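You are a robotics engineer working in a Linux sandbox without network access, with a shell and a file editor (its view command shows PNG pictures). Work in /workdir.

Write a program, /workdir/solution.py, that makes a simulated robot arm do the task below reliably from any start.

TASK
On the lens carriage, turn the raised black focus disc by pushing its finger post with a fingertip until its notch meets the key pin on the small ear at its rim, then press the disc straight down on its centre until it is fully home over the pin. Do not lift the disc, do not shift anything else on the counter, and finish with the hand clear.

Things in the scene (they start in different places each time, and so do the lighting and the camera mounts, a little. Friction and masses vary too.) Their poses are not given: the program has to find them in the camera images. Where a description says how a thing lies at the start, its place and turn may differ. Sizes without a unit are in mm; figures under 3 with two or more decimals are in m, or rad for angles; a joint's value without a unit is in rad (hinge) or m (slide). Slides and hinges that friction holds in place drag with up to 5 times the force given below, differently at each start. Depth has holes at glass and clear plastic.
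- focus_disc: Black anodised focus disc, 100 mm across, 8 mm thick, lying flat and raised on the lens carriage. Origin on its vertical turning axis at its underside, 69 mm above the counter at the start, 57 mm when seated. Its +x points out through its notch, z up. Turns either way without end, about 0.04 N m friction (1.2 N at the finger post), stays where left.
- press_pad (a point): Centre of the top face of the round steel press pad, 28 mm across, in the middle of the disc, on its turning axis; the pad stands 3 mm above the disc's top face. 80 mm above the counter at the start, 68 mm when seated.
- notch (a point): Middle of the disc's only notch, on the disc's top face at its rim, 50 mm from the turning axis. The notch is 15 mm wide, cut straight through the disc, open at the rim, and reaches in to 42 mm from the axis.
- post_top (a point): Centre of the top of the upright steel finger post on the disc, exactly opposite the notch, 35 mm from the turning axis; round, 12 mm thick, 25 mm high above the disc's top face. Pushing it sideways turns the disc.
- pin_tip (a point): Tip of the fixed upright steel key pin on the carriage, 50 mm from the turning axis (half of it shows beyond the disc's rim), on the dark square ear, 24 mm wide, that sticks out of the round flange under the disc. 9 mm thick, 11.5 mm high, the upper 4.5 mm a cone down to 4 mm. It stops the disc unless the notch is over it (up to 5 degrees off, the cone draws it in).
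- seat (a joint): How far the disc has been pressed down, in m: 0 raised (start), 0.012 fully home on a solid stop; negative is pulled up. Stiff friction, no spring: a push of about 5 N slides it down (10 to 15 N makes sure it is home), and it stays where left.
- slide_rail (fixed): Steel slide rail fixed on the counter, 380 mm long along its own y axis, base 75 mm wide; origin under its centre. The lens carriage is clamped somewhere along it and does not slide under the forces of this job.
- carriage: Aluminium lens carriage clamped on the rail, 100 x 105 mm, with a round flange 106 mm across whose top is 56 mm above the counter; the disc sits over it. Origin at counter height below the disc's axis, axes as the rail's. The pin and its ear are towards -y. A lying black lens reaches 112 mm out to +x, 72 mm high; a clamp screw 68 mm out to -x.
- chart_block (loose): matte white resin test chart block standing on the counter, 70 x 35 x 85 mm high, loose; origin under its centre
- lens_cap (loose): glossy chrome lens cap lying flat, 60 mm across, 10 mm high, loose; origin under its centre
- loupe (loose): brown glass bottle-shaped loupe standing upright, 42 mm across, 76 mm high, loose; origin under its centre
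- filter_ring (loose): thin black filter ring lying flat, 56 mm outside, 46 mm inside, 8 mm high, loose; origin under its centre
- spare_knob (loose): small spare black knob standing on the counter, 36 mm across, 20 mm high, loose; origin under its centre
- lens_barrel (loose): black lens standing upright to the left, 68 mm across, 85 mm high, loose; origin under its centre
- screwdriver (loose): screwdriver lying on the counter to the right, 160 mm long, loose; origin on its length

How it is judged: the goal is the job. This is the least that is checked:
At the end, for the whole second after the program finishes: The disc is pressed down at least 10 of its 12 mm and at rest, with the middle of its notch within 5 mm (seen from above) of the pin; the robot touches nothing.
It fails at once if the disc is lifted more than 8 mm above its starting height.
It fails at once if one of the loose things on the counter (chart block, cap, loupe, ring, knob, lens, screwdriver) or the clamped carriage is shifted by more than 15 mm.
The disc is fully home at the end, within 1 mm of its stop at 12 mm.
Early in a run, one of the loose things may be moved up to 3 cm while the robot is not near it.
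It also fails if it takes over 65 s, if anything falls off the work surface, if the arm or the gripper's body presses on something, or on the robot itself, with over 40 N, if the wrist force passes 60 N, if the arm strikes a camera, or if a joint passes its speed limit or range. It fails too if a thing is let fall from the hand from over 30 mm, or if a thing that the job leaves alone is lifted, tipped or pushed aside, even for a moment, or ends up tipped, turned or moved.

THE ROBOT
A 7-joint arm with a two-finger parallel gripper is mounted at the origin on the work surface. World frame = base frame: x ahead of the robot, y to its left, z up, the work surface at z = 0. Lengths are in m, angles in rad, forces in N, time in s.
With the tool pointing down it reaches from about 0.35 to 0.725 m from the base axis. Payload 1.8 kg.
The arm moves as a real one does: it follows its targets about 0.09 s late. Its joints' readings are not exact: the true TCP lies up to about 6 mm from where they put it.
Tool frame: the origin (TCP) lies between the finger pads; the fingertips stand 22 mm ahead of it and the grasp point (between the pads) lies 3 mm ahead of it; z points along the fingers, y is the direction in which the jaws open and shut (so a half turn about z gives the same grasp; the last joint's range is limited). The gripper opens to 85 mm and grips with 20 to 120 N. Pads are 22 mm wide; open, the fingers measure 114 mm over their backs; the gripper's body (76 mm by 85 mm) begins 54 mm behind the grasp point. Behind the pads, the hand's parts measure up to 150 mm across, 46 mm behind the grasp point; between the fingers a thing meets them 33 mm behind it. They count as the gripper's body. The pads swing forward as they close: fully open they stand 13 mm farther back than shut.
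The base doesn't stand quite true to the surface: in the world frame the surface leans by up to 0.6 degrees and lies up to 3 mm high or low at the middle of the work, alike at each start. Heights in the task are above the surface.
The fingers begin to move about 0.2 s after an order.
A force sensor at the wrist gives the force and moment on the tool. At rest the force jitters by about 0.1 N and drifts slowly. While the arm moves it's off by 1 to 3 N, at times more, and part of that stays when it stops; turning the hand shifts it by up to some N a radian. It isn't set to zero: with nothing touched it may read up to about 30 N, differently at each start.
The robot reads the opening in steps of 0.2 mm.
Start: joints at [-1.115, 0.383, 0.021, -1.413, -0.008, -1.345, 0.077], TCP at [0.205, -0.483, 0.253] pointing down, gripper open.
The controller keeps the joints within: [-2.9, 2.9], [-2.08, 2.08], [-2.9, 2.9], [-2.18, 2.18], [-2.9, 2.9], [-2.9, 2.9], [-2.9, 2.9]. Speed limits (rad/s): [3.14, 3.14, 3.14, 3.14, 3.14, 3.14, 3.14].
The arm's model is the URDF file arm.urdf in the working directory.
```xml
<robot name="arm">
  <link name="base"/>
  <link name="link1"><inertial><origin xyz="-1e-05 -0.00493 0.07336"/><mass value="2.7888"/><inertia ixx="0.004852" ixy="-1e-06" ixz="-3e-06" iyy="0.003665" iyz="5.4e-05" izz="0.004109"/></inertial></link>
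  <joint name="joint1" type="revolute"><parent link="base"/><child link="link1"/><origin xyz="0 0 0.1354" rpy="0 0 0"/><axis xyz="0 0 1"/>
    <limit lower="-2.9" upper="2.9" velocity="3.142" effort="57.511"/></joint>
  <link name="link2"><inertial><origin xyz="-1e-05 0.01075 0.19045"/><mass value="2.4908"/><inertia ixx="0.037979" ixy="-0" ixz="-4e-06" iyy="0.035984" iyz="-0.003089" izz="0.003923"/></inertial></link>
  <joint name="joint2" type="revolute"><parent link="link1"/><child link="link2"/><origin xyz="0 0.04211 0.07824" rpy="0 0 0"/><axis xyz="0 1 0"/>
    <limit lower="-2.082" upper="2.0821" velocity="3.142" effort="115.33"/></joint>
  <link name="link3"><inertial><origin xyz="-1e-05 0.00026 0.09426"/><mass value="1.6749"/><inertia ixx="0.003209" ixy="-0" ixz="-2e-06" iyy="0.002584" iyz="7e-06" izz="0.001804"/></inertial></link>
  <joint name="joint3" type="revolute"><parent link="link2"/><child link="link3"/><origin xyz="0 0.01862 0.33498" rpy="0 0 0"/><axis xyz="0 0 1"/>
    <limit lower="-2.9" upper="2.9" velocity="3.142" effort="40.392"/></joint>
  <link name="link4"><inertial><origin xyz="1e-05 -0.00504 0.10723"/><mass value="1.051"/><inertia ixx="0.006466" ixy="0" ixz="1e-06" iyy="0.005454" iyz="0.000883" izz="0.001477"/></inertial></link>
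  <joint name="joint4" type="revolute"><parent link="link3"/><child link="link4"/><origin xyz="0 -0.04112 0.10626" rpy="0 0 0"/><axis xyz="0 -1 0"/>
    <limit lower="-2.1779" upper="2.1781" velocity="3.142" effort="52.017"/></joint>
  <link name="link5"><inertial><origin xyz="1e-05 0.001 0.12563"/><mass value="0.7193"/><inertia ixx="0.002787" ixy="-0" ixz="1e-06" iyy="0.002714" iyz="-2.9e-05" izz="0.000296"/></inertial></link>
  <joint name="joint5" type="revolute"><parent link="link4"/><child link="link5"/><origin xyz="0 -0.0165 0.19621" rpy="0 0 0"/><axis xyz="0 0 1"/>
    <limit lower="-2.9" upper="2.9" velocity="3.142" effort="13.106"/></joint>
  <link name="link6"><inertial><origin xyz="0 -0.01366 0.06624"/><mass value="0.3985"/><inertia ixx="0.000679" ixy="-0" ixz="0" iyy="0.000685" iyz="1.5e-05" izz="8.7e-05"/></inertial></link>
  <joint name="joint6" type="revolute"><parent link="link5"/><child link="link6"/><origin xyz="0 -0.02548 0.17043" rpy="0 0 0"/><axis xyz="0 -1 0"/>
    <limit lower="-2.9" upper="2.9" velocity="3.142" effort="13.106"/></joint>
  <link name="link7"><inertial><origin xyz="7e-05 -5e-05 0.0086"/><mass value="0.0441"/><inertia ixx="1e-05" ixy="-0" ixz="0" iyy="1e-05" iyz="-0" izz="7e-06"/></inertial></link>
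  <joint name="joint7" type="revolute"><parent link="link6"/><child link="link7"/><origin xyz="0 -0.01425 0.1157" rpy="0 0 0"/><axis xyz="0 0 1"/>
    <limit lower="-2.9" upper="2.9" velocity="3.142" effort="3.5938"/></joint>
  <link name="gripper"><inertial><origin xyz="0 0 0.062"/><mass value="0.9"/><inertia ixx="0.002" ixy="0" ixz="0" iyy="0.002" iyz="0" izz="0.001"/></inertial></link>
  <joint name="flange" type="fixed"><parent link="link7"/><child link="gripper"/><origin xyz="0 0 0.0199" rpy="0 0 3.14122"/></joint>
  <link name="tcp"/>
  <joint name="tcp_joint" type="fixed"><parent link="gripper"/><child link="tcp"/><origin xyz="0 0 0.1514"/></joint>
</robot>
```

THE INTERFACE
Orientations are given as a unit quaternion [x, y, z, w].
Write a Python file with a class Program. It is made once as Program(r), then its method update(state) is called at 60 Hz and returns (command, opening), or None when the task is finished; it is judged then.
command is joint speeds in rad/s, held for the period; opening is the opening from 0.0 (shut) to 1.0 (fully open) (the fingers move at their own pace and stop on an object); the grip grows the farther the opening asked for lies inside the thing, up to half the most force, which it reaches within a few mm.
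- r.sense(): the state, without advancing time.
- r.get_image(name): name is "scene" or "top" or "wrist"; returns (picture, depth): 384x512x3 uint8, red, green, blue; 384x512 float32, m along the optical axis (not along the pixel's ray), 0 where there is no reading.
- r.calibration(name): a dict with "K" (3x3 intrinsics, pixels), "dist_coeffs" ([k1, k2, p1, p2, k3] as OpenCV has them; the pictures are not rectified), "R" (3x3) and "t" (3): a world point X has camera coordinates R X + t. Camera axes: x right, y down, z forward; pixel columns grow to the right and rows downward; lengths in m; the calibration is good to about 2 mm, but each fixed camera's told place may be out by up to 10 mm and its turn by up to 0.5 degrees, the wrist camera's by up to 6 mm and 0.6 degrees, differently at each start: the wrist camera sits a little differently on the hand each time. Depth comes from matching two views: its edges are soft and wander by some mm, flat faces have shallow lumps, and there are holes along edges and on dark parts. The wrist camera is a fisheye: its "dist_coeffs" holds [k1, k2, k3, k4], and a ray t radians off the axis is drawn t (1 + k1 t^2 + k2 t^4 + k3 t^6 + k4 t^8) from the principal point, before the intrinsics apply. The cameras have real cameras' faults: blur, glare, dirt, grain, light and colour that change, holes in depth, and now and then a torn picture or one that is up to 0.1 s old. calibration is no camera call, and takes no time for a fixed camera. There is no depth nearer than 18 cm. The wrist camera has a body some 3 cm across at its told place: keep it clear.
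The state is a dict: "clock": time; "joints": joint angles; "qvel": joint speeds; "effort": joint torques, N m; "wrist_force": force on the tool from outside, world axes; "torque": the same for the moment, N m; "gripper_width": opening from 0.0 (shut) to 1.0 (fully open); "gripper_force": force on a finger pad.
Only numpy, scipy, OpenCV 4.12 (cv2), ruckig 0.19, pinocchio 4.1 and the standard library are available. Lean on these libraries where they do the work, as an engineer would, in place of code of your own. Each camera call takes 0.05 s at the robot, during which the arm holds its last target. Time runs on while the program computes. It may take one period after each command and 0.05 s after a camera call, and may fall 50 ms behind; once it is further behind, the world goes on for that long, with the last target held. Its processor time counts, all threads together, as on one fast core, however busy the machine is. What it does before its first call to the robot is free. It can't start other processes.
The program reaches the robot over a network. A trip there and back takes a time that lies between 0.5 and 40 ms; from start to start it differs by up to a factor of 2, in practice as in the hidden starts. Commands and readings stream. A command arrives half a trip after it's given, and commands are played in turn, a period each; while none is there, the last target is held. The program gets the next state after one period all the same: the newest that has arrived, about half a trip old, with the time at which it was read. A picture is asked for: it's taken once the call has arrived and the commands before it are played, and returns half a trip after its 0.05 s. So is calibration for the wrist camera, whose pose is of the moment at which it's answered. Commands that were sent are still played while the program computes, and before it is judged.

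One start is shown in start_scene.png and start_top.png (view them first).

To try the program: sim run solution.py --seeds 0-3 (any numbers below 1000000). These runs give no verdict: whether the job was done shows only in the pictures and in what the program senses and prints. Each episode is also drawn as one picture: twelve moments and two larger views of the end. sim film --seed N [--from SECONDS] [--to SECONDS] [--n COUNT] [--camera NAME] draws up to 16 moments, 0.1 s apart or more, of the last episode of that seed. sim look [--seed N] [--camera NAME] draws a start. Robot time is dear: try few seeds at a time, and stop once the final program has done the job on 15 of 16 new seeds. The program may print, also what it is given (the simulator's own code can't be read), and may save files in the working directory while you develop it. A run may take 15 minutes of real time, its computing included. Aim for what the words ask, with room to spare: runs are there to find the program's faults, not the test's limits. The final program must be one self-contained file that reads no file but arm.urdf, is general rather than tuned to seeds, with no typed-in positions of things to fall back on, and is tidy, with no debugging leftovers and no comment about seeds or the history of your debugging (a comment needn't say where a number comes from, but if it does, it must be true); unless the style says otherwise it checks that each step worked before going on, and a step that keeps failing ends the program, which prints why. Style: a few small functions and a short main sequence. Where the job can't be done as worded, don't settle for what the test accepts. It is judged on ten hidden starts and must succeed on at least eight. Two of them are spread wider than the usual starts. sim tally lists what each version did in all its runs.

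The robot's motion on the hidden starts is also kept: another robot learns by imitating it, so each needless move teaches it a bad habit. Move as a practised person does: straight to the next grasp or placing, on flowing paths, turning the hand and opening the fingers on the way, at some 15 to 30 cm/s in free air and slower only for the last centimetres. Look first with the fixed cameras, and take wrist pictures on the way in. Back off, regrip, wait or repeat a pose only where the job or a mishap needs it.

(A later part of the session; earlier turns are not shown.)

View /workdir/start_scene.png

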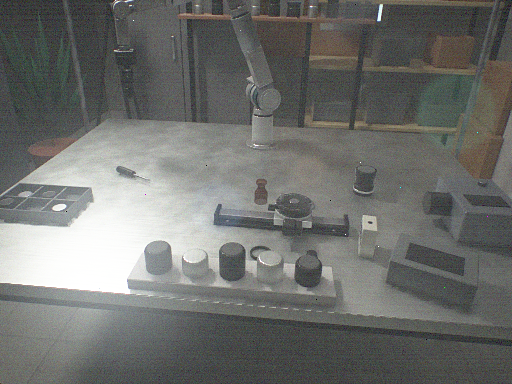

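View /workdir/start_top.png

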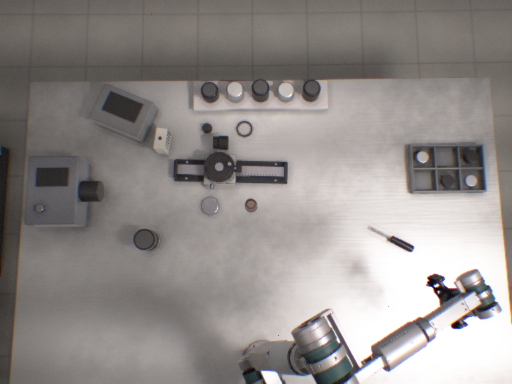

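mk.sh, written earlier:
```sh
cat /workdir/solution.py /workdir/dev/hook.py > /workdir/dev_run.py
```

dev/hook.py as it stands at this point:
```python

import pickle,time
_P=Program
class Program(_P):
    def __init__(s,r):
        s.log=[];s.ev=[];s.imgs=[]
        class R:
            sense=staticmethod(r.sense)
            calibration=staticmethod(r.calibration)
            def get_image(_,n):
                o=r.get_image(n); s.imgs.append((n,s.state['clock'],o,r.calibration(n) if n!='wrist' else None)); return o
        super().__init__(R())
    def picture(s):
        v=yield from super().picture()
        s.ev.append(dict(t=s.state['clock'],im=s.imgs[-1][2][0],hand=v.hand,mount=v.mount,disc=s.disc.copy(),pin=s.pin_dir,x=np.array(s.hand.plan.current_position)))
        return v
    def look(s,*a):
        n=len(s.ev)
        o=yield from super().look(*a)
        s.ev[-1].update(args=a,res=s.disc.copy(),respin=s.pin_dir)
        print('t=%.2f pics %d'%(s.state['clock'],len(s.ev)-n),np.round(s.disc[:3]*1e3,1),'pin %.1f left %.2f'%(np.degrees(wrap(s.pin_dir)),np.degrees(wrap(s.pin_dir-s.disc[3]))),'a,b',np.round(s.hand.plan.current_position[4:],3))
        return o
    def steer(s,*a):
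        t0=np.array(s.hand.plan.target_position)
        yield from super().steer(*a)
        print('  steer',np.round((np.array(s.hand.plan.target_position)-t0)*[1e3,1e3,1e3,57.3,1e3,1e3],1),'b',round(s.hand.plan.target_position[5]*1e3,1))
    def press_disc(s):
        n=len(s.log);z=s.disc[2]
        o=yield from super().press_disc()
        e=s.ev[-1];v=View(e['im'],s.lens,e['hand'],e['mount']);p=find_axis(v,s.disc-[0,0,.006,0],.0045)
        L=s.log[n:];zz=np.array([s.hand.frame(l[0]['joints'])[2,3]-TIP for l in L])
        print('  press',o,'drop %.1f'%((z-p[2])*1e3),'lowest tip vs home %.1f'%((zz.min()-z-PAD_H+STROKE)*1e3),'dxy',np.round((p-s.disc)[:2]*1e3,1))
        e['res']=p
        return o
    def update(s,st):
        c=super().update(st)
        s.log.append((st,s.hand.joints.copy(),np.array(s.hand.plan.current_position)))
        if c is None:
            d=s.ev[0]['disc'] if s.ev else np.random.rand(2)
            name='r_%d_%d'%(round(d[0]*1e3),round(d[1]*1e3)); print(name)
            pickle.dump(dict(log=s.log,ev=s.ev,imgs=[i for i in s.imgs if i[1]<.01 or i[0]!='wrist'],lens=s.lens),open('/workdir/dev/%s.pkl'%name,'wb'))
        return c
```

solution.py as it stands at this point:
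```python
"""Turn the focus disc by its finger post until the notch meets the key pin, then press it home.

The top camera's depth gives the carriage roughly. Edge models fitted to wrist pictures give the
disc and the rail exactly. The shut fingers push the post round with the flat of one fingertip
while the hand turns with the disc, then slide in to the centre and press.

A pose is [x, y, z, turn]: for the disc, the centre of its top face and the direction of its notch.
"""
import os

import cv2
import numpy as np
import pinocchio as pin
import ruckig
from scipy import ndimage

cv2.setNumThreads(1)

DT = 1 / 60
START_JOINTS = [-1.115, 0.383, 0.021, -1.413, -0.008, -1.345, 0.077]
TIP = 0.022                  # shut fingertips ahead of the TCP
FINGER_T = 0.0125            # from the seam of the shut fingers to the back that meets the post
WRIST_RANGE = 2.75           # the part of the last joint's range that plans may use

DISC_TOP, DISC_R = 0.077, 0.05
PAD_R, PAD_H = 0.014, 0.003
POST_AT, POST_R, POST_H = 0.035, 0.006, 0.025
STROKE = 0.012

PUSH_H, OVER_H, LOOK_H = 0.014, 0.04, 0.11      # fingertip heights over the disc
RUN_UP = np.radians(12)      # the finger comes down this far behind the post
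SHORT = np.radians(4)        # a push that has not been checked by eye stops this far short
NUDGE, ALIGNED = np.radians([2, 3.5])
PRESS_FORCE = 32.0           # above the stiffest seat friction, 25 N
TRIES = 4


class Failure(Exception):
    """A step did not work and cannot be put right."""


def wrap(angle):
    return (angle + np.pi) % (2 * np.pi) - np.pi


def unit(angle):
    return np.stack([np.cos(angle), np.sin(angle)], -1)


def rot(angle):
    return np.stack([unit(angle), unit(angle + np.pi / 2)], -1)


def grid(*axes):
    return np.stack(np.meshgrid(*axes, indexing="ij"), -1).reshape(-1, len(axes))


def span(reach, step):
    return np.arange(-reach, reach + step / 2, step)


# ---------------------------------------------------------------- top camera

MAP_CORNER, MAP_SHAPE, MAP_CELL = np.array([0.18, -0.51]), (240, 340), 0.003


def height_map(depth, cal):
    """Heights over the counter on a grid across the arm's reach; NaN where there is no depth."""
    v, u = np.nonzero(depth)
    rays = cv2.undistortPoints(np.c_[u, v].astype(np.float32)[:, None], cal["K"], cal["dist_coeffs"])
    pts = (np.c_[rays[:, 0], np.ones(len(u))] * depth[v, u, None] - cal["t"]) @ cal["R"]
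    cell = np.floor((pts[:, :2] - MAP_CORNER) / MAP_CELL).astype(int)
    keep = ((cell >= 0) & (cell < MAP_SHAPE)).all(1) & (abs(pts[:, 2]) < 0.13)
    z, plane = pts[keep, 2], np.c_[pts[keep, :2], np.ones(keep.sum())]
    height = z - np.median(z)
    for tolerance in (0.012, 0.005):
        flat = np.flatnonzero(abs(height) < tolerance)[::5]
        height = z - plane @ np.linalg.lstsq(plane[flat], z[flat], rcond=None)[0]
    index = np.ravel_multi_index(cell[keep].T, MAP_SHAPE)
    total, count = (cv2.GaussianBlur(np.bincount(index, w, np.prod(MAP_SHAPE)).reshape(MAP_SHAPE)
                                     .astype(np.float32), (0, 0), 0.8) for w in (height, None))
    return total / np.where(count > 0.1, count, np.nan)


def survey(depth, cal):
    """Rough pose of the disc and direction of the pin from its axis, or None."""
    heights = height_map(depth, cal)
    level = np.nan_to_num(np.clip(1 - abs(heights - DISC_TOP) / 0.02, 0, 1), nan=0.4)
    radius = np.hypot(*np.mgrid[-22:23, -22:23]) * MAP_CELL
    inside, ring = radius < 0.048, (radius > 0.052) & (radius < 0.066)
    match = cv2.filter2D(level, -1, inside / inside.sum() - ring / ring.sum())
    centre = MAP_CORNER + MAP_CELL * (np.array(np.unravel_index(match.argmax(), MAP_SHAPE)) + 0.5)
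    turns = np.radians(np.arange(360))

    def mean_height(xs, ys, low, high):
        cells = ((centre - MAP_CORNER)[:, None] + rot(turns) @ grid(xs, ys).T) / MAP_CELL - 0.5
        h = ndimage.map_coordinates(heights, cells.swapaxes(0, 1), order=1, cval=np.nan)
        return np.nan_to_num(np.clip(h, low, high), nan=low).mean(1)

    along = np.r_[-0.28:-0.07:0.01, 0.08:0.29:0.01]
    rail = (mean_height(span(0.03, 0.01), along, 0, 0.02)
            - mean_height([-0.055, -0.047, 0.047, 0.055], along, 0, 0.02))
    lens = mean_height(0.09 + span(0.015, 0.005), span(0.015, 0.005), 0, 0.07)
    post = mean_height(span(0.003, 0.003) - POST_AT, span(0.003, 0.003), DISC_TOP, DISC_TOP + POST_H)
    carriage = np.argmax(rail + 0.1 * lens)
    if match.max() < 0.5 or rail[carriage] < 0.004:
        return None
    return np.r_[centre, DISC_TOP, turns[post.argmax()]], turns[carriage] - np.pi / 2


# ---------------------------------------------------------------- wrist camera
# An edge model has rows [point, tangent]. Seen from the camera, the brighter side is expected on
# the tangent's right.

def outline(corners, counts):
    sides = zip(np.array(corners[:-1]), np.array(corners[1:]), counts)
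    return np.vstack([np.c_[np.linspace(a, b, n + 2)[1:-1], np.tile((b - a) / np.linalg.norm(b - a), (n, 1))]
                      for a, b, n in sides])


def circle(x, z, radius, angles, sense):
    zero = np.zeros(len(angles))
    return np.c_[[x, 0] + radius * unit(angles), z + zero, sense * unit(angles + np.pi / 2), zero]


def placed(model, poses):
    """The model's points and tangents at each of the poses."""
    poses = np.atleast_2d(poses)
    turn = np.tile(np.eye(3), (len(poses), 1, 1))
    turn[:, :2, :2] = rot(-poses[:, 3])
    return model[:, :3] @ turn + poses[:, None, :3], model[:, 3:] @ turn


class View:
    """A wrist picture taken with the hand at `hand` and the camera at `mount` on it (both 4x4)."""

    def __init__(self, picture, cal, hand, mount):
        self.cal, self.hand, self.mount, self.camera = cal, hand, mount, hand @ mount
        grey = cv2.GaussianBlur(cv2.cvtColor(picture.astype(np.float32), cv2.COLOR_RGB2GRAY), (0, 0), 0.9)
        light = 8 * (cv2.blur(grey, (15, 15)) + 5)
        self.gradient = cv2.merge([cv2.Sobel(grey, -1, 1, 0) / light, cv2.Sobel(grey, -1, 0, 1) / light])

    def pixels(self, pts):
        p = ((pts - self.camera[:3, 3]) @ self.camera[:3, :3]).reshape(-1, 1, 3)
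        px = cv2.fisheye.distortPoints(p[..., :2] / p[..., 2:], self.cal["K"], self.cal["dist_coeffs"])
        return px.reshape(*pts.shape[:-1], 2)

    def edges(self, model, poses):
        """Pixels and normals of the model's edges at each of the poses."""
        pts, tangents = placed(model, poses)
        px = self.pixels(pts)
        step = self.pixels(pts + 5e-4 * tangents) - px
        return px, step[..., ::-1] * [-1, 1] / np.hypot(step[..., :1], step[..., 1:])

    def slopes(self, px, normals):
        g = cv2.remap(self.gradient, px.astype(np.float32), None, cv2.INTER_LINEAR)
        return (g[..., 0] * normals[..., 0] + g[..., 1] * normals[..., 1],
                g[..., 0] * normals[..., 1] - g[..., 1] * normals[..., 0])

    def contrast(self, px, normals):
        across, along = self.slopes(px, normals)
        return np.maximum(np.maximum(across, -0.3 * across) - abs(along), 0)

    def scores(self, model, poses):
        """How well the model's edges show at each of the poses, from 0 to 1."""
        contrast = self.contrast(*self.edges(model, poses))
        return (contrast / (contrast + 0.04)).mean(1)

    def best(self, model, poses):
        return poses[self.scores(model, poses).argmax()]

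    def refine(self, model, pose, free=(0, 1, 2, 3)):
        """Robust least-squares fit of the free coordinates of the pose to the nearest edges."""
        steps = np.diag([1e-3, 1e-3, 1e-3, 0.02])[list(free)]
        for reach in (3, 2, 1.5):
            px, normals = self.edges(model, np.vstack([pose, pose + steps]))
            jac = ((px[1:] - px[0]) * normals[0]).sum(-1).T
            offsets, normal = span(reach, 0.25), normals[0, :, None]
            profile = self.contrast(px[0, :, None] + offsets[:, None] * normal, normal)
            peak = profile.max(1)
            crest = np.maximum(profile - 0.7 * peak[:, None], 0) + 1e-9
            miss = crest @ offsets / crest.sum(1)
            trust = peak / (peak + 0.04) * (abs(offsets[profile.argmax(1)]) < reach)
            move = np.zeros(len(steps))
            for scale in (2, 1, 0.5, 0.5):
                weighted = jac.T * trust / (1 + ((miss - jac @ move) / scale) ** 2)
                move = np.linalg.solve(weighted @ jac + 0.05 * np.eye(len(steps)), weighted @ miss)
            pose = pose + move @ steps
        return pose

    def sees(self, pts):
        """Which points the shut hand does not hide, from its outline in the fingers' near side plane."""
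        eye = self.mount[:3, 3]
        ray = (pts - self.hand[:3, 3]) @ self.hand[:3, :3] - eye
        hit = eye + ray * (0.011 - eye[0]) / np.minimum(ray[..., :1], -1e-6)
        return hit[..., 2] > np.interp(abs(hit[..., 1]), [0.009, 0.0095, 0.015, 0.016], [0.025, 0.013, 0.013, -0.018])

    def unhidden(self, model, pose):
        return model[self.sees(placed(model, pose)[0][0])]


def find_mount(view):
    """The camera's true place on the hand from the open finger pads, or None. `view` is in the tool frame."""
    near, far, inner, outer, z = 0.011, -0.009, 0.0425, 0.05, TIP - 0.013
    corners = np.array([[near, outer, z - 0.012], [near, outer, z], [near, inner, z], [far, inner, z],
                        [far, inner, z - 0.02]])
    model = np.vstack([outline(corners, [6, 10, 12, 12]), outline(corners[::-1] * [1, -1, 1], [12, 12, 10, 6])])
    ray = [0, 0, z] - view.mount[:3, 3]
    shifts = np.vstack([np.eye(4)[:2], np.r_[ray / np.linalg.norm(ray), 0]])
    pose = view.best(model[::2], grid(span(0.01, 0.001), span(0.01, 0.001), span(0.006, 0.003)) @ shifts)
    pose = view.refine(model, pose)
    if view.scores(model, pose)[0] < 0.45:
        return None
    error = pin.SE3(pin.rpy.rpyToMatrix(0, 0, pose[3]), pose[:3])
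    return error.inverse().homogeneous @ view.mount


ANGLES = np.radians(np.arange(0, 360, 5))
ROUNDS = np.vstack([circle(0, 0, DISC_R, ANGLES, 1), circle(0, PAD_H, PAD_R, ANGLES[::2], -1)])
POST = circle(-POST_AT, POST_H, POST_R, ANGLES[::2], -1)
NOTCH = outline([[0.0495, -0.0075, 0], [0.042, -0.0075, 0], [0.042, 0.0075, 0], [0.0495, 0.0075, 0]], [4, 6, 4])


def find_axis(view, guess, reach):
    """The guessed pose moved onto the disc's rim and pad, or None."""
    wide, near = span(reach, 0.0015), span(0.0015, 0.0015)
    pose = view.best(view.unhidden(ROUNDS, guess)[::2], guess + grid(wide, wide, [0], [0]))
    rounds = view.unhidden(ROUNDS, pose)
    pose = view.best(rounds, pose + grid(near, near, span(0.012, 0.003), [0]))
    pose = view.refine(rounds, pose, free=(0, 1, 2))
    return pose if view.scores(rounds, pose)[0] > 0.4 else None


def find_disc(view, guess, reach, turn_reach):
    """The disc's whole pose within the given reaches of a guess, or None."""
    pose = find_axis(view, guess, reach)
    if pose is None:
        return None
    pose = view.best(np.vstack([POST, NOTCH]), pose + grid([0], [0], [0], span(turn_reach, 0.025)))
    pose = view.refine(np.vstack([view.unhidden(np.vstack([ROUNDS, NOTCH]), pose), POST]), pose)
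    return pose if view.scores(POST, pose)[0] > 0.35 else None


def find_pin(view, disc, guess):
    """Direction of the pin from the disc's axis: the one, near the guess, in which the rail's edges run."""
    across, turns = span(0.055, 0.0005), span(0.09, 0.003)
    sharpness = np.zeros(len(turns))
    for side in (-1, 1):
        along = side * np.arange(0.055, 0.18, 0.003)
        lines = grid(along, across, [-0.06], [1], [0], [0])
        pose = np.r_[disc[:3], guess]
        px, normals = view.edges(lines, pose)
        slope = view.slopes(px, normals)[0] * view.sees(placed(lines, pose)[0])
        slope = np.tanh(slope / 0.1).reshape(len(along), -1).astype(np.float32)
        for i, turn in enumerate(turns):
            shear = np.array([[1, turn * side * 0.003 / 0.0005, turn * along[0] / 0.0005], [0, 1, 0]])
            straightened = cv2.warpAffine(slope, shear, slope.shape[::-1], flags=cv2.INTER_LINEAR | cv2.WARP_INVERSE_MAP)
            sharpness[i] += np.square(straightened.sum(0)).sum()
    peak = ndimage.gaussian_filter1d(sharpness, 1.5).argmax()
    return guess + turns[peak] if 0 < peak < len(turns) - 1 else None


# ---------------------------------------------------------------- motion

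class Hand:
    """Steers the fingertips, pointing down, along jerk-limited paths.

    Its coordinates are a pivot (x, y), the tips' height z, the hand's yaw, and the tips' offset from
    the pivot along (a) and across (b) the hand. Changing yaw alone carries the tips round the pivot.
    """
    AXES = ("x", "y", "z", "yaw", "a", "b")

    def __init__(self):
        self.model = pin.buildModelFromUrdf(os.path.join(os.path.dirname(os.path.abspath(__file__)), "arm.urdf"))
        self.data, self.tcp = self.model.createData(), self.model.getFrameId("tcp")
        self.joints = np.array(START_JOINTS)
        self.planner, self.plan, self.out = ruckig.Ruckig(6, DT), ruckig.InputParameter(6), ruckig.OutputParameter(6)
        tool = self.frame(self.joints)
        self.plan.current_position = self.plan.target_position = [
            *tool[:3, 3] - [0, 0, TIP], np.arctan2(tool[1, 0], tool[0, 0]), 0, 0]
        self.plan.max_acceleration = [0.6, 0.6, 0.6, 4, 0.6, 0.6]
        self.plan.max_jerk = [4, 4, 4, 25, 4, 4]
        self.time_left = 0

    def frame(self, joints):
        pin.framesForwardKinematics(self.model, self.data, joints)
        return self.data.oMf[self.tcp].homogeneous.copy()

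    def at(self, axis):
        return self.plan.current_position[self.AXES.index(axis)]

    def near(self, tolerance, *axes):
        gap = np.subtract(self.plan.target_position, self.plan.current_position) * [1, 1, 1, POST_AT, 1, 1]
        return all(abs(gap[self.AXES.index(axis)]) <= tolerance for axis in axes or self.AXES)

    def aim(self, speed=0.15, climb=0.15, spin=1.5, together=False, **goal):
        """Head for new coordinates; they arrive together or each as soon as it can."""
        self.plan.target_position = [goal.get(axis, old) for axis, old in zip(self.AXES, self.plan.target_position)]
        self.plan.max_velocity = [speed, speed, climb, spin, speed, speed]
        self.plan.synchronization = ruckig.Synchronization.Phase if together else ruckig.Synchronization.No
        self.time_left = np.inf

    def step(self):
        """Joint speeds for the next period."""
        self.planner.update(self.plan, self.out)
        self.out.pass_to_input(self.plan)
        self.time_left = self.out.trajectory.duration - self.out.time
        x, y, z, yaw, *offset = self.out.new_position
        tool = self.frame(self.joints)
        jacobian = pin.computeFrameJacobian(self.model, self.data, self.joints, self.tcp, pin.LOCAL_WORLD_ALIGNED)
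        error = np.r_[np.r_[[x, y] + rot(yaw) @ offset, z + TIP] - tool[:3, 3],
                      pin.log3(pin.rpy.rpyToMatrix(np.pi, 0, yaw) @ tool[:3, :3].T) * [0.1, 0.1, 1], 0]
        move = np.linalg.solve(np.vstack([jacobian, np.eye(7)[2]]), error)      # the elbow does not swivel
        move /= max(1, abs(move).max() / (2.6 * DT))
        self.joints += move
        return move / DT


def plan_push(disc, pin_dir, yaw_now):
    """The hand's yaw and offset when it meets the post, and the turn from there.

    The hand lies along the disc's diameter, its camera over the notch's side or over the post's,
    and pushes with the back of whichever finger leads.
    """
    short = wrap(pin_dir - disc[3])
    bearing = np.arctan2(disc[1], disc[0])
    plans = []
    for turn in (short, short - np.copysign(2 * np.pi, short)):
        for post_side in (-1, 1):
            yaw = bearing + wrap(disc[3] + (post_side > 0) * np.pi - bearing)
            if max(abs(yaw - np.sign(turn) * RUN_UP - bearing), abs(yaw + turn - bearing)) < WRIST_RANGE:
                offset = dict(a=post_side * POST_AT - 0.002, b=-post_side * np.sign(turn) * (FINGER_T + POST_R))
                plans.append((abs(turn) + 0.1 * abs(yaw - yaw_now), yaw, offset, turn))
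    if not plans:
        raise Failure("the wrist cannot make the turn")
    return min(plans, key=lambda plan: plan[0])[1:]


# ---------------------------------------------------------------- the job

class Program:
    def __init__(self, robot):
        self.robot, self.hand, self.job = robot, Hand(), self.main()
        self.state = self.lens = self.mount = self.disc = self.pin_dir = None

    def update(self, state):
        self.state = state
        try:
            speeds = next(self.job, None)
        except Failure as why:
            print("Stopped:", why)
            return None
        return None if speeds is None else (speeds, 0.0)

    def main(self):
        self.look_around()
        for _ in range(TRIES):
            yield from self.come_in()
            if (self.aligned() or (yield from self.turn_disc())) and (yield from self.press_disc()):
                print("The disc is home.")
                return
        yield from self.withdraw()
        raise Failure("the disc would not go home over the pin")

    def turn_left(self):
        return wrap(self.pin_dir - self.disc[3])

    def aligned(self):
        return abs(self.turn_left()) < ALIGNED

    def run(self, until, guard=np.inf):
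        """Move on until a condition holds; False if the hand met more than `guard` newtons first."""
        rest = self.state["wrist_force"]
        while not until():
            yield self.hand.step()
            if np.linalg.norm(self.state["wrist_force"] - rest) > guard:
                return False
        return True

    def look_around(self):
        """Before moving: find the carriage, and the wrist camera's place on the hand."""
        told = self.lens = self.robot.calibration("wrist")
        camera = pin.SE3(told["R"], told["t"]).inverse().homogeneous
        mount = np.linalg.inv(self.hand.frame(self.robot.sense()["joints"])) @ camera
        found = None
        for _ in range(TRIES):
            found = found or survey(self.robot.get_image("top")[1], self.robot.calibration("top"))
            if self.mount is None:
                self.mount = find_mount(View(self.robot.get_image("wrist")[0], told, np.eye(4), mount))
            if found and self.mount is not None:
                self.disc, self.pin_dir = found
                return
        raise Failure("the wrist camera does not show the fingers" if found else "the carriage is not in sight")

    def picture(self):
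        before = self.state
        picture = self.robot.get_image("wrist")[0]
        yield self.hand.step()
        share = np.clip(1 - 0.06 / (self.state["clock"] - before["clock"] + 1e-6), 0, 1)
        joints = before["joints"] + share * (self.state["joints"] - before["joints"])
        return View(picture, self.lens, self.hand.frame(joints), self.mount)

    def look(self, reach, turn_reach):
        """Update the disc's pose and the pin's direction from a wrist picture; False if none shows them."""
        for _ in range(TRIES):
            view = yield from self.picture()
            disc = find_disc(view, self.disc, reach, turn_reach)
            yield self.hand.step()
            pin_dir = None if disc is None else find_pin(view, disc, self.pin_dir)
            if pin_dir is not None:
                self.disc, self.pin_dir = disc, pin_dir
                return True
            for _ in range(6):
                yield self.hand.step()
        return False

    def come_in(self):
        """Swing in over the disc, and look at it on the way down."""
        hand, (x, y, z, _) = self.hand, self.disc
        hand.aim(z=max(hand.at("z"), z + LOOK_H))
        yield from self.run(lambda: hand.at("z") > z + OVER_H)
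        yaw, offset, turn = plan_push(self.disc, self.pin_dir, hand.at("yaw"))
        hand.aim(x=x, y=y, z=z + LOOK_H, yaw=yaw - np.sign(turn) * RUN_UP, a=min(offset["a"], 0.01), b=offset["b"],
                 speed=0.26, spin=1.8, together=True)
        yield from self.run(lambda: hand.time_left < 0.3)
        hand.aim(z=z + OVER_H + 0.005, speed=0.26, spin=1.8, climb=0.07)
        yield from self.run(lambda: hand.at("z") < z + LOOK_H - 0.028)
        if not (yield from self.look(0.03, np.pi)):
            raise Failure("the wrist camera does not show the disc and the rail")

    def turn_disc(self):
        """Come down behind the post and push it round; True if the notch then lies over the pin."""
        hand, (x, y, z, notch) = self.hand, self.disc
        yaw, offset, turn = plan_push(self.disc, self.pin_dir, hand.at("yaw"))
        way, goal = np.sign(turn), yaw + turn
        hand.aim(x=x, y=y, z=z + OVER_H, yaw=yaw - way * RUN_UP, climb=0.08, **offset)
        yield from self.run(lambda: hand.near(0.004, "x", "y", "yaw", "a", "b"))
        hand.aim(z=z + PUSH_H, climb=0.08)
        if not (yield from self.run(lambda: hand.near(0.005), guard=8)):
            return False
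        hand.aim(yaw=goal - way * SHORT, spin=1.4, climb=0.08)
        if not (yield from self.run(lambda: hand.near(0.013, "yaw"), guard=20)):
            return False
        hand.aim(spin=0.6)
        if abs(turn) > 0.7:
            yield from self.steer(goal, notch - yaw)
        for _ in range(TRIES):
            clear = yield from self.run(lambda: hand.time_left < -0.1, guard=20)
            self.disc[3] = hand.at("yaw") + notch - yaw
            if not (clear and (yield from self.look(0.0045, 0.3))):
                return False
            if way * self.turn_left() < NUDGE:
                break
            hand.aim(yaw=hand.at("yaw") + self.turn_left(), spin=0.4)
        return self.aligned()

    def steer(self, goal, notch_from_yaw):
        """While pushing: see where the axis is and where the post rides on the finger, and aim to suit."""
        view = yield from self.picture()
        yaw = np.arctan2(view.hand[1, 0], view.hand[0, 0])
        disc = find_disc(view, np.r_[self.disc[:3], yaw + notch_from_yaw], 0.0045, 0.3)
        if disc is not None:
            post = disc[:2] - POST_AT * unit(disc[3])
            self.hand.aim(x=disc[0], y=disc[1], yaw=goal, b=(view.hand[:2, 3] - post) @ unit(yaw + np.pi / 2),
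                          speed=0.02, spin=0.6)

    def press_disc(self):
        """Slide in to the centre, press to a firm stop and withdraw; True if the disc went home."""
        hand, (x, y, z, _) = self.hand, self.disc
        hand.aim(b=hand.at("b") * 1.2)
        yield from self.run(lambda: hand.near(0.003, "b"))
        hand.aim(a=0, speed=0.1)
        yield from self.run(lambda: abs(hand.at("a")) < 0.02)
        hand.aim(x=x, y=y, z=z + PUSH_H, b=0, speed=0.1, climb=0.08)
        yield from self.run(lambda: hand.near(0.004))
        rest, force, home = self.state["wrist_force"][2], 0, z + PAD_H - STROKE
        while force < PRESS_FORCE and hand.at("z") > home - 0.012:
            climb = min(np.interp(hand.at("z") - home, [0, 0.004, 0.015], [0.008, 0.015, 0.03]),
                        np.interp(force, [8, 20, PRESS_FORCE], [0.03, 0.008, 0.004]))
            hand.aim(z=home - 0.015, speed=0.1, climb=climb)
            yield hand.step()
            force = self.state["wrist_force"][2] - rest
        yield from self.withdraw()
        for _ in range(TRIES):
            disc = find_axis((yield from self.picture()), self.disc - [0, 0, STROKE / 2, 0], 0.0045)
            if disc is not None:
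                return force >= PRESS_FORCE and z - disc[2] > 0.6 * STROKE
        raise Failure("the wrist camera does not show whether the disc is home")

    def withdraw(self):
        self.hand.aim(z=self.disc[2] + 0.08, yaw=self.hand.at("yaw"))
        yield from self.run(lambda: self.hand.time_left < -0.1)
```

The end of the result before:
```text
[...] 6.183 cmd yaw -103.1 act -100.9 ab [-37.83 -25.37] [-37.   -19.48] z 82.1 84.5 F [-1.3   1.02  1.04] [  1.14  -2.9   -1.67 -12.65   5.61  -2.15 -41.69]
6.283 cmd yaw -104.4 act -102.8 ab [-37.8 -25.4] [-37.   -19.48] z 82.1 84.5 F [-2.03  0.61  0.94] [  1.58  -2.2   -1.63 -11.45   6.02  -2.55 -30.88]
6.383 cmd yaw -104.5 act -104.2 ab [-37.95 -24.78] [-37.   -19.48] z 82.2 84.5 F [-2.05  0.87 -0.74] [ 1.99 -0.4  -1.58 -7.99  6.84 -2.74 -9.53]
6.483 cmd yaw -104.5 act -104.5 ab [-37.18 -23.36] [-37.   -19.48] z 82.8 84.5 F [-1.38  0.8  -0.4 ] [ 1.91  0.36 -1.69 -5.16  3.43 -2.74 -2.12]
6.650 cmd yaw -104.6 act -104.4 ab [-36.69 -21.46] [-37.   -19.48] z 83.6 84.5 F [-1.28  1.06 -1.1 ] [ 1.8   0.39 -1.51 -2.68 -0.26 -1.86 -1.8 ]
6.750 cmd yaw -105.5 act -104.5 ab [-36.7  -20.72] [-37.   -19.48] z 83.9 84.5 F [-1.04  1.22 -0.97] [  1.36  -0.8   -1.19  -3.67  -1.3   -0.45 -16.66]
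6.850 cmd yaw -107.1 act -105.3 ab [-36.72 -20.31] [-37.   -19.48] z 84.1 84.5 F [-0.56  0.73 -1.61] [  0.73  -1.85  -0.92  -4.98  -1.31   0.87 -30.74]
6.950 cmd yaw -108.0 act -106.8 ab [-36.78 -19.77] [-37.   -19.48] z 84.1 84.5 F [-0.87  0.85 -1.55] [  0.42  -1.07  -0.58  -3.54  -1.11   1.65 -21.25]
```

```bash
cd /workdir; python3 - <<'E'
s=open('solution.py').read()
def rep(a,b):
    global s
    assert s.count(a)==1,a
    s=s.replace(a,b)
def between(a,b,new):
    global s
    i=s.index(a);j=s.index(b,i) if b else len(s)
    s=s[:i]+new+s[j:]
rep("FINGER_T = 0.0125 ","FINGER_T = 0.014  ")
rep("PUSH_H, OVER_H, LOOK_H = 0.014, 0.04, 0.11 ","PUSH_H, SLIDE_H, OVER_H, LOOK_H = 0.012, 0.015, 0.04, 0.11 ")
between("SHORT =","PRESS_FORCE","ALIGNED = np.radians(4)      # the pin's cone draws in up to 5 degrees\n")
rep("0.011, -0.009, 0.0425, 0.05, TIP - 0.013","0.0105, -0.0095, 0.0425, 0.05, 0.0063")
between("POST = circle","def find_axis",'''NOTCH = np.array([[0.0495, -0.0075, 0], [0.042, -0.0075, 0], [0.042, 0.0075, 0], [0.0495, 0.0075, 0]])
MARKS = np.vstack([circle(-POST_AT, POST_H, POST_R, ANGLES[::2], -1),
                   outline(NOTCH, [5, 2, 5]), outline(NOTCH[::-1], [5, 2, 5])])     # the notch may be light or dark


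''')
between("    pose = view.best(np.vstack([POST","\n\ndef find_pin",'''    marks = MARKS if turn_reach >= np.pi else view.unhidden(MARKS, pose)
    pose = view.best(marks, pose + grid([0], [0], [0], span(turn_reach, 0.02)))
    marks = view.unhidden(MARKS, pose)
    pose = view.refine(np.vstack([view.unhidden(ROUNDS, pose), marks]), pose)
    return pose if len(marks) > 15 and view.scores(marks, pose)[0] > 0.3 else None
''')
rep("post_side * POST_AT - 0.002","post_side * POST_AT")
rep('''    def near(self''','''    def measured(self, axis, joints):
        """z, a or b as the joints' readings have it: the arm trails its path by some millimetres."""
        tips = self.frame(joints)[:3] @ [0, 0, TIP, 1]
        a, b = (tips[:2] - [self.at("x"), self.at("y")]) @ rot(self.at("yaw"))
        return dict(z=tips[2], a=a, b=b)[axis]

    def near(self''')
between("    def turn_left","    def run",'''    def aligned(self):
        return abs(wrap(self.pin_dir - self.disc[3])) < ALIGNED

    def measured(self, axis):
        return self.hand.measured(axis, self.state["joints"])

''')
between("    def look(self","    def come_in",'''    def look(self, reach, turn_reach, tries):
        """The disc's pose and the pin's direction from a wrist picture, or None."""
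        for attempt in range(tries):
            for _ in range(6 if attempt else 0):
                yield self.hand.step()
            view = yield from self.picture()
            disc = find_disc(view, self.disc, reach, turn_reach)
            yield self.hand.step()
            pin_dir = None if disc is None else find_pin(view, disc, self.pin_dir)
            if pin_dir is not None:
                return disc, pin_dir
        return None

''')
between("        if not (yield from self.look(0.03","    def withdraw",'''        seen = yield from self.look(0.03, np.pi, TRIES)
        if seen is None:
            raise Failure("the wrist camera does not show the disc and the rail")
        self.disc, self.pin_dir = seen

    def turn_disc(self):
        """Come down behind the post, push it round and let go of it; False if something is in the way."""
        hand, (x, y, z, _) = self.hand, self.disc
        yaw, offset, turn = plan_push(self.disc, self.pin_dir, hand.at("yaw"))
        hand.aim(x=x, y=y, z=z + OVER_H, yaw=yaw - np.sign(turn) * RUN_UP, climb=0.08, **offset)
        yield from self.run(lambda: hand.near(0.004, "x", "y", "yaw", "a", "b"))
        hand.aim(z=z + PUSH_H, climb=0.08)
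        if not (yield from self.run(lambda: hand.near(0.005), guard=8)):
            return False
        hand.aim(yaw=yaw + turn, spin=1.4, climb=0.08)
        touch = abs(offset["b"])
        arrived = lambda: hand.time_left < 0 and abs(self.measured("b")) < touch + 0.0007 or hand.time_left < -1.2
        if not (yield from self.run(arrived, guard=20)):
            return False
        self.disc[3] = self.pin_dir
        hand.aim(b=1.4 * offset["b"], z=z + SLIDE_H)
        yield from self.run(lambda: abs(self.measured("b")) > touch + 0.001 or hand.time_left < 0)
        return True

    def go_to_pad(self):
        """Slide in past the post to the centre and look; False if the notch is seen to be off the pin."""
        hand, (x, y, z, _) = self.hand, self.disc
        hand.aim(a=0, speed=0.12)
        yield from self.run(lambda: abs(hand.at("a")) < 0.02)
        hand.aim(x=x, y=y, z=z + SLIDE_H, b=0, speed=0.12, climb=0.1)
        yield from self.run(lambda: hand.time_left < 0.05)
        seen = yield from self.look(0.006, 0.2, 2)
        if seen is not None:                        # if the picture does not tell, the press will
            self.disc[2:], self.pin_dir = seen[0][2:], seen[1]
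        return self.aligned()

    def press_disc(self):
        """Press the pad down to a firm stop and withdraw; True if the disc went home."""
        hand, z = self.hand, self.disc[2]
        rest, home = self.state["wrist_force"][2], z + PAD_H - STROKE
        force, firm, halfway = 0, PRESS_FORCE, False
        while force < firm and hand.at("z") > home - 0.02:
            hand.aim(z=home - 0.025, climb=np.interp(force, [3, 15, PRESS_FORCE], [0.03, 0.018, 0.01]))
            yield hand.step()
            force = self.state["wrist_force"][2] - rest
            if not halfway and self.measured("z") < home + STROKE / 3:
                halfway, firm = True, np.clip(force + 10, 18, PRESS_FORCE + 3)
        yield from self.withdraw()
        for _ in range(TRIES):
            disc = find_axis((yield from self.picture()), self.disc - [0, 0, STROKE / 2, 0], 0.0045)
            if disc is not None:
                return force >= firm and z - disc[2] > 0.6 * STROKE
        raise Failure("the wrist camera does not show whether the disc is home")

''')
rep('''            if (self.aligned() or (yield from self.turn_disc())) and (yield from self.press_disc()):
''','''            turned = self.aligned() or (yield from self.turn_disc())
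            if turned and (yield from self.go_to_pad()) and (yield from self.press_disc()):
''')
open('solution.py','w').write(s)
h=open('dev/hook.py').read()
i=h.index("    def look(");j=h.index("    def press_disc")
h=h[:i]+'''    def look(s,*a):
        n=len(s.ev)
        o=yield from super().look(*a)
        if o is None: print('look failed',a); return o
        d,p=o
        e=s.ev[-1];e.update(args=a,res=d.copy(),respin=p)
        print('t=%.2f pics %d'%(s.state['clock'],len(s.ev)-n),np.round(d[:3]*1e3,1),'pin %.1f left %.2f'%(np.degrees(wrap(p)),np.degrees(wrap(p-d[3]))),'a,b',np.round(s.hand.plan.current_position[4:],3))
        return o
'''+h[j:]
open('dev/hook.py','w').write(h)
E
sh dev/mk.sh; sim run dev_run.py --seeds 1-6
```

```text
seed 1: ran (12.53 s, 0.07 s of it while the program computed)
  peaks (forces smoothed over 0.04 s; joint_speed as a share of its limit): {'wrist_N': 31.53, 'joint_speed': 0.55}
  printed:
    t=3.44 pics 1 [487.4  91.9  75.1] pin -52.2 left -157.91 a,b [-0.035 -0.02 ]
    t=8.73 pics 1 [487.9  91.6  76.6] pin -52.2 left 0.51 a,b [ 0. -0.]
      press True drop 13.6 lowest tip vs home -1.6 dxy [0.6 0.7]
    The disc is home.
    r_478_110
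seed 2: ran (11.23 s, 0.05 s of it while the program computed)
  peaks (forces smoothed over 0.04 s; joint_speed as a share of its limit): {'wrist_N': 27.55, 'joint_speed': 0.54}
  printed:
    t=3.23 pics 1 [536.3  63.7  74.2] pin -89.5 left 115.63 a,b [ 0.01 -0.02]
    t=7.52 pics 1 [536.4  64.2  75. ] pin -89.1 left 0.41 a,b [ 0. -0.]
      press True drop 12.7 lowest tip vs home -0.2 dxy [0.8 0.2]
    The disc is home.
    r_548_68
seed 3: ran (11.7 s, 0.06 s of it while the program computed)
  peaks (forces smoothed over 0.04 s; joint_speed as a share of its limit): {'wrist_N': 30.24, 'joint_speed': 0.55}
  printed:
    t=2.60 pics 1 [ 491.3 -101.9   73.1] pin -104.5 left -161.07 a,b [-0.035 -0.02 ]
    t=8.00 pics 1 [ 491.9 -102.3   74.8] pin -104.3 left -2.23 a,b [ 0. -0.]
      press True drop 12.8 lowest tip vs home -0.5 dxy [1.4 0.4]
    The disc is home.
    r_490_-106
seed 4: ran (12.17 s, 0.06 s of it while the program computed)
  peaks (forces smoothed over 0.04 s; joint_speed as a share of its limit): {'wrist_N': 27.75, 'joint_speed': 0.58}
  printed:
    t=3.21 pics 1 [524.3  52.8  74.2] pin -87.2 left -144.97 a,b [-0.035 -0.02 ]
    t=8.43 pics 1 [524.5  52.3  75.1] pin -87.2 left -0.73 a,b [ 0. -0.]
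      press True drop 11.9 lowest tip vs home -0.4 dxy [0.7 0.1]
    The disc is home.
    r_518_58
seed 5: ran (11.72 s, 0.07 s of it while the program computed)
  peaks (forces smoothed over 0.04 s; joint_speed as a share of its limit): {'wrist_N': 27.69, 'joint_speed': 0.53}
  printed:
    t=2.82 pics 1 [522.2 -50.9  73.5] pin -87.9 left -147.09 a,b [-0.035 -0.02 ]
    t=8.02 pics 1 [522.1 -50.9  75.2] pin -87.7 left -0.45 a,b [ 0. -0.]
      press True drop 12.9 lowest tip vs home -0.9 dxy [ 0.  -0.2]
    The disc is home.
    r_520_-49
seed 6: ran (12.12 s, 0.06 s of it while the program computed)
  peaks (forces smoothed over 0.04 s; joint_speed as a share of its limit): {'wrist_N': 29.33, 'joint_speed': 0.54}
  printed:
    t=3.48 pics 1 [532.6 125.   75.1] pin -104.7 left 143.48 a,b [ 0.01 -0.02]
    t=8.36 pics 1 [532.  124.2  75.8] pin -104.7 left -0.49 a,b [ 0. -0.]
      press True drop 12.9 lowest tip vs home -0.8 dxy [-0.9 -0.3]
    The disc is home.
    r_526_122
seed 1 drawn, picture: /workdir/pics/film_22_1.png
seed 2 drawn, picture: /workdir/pics/film_22_2.png
seed 3 drawn, picture: /workdir/pics/film_22_3.png
seed 4 drawn, picture: /workdir/pics/film_22_4.png
seed 5 drawn, picture: /workdir/pics/film_22_5.png
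seed 6 drawn, picture: /workdir/pics/film_22_6.png
6 run
```

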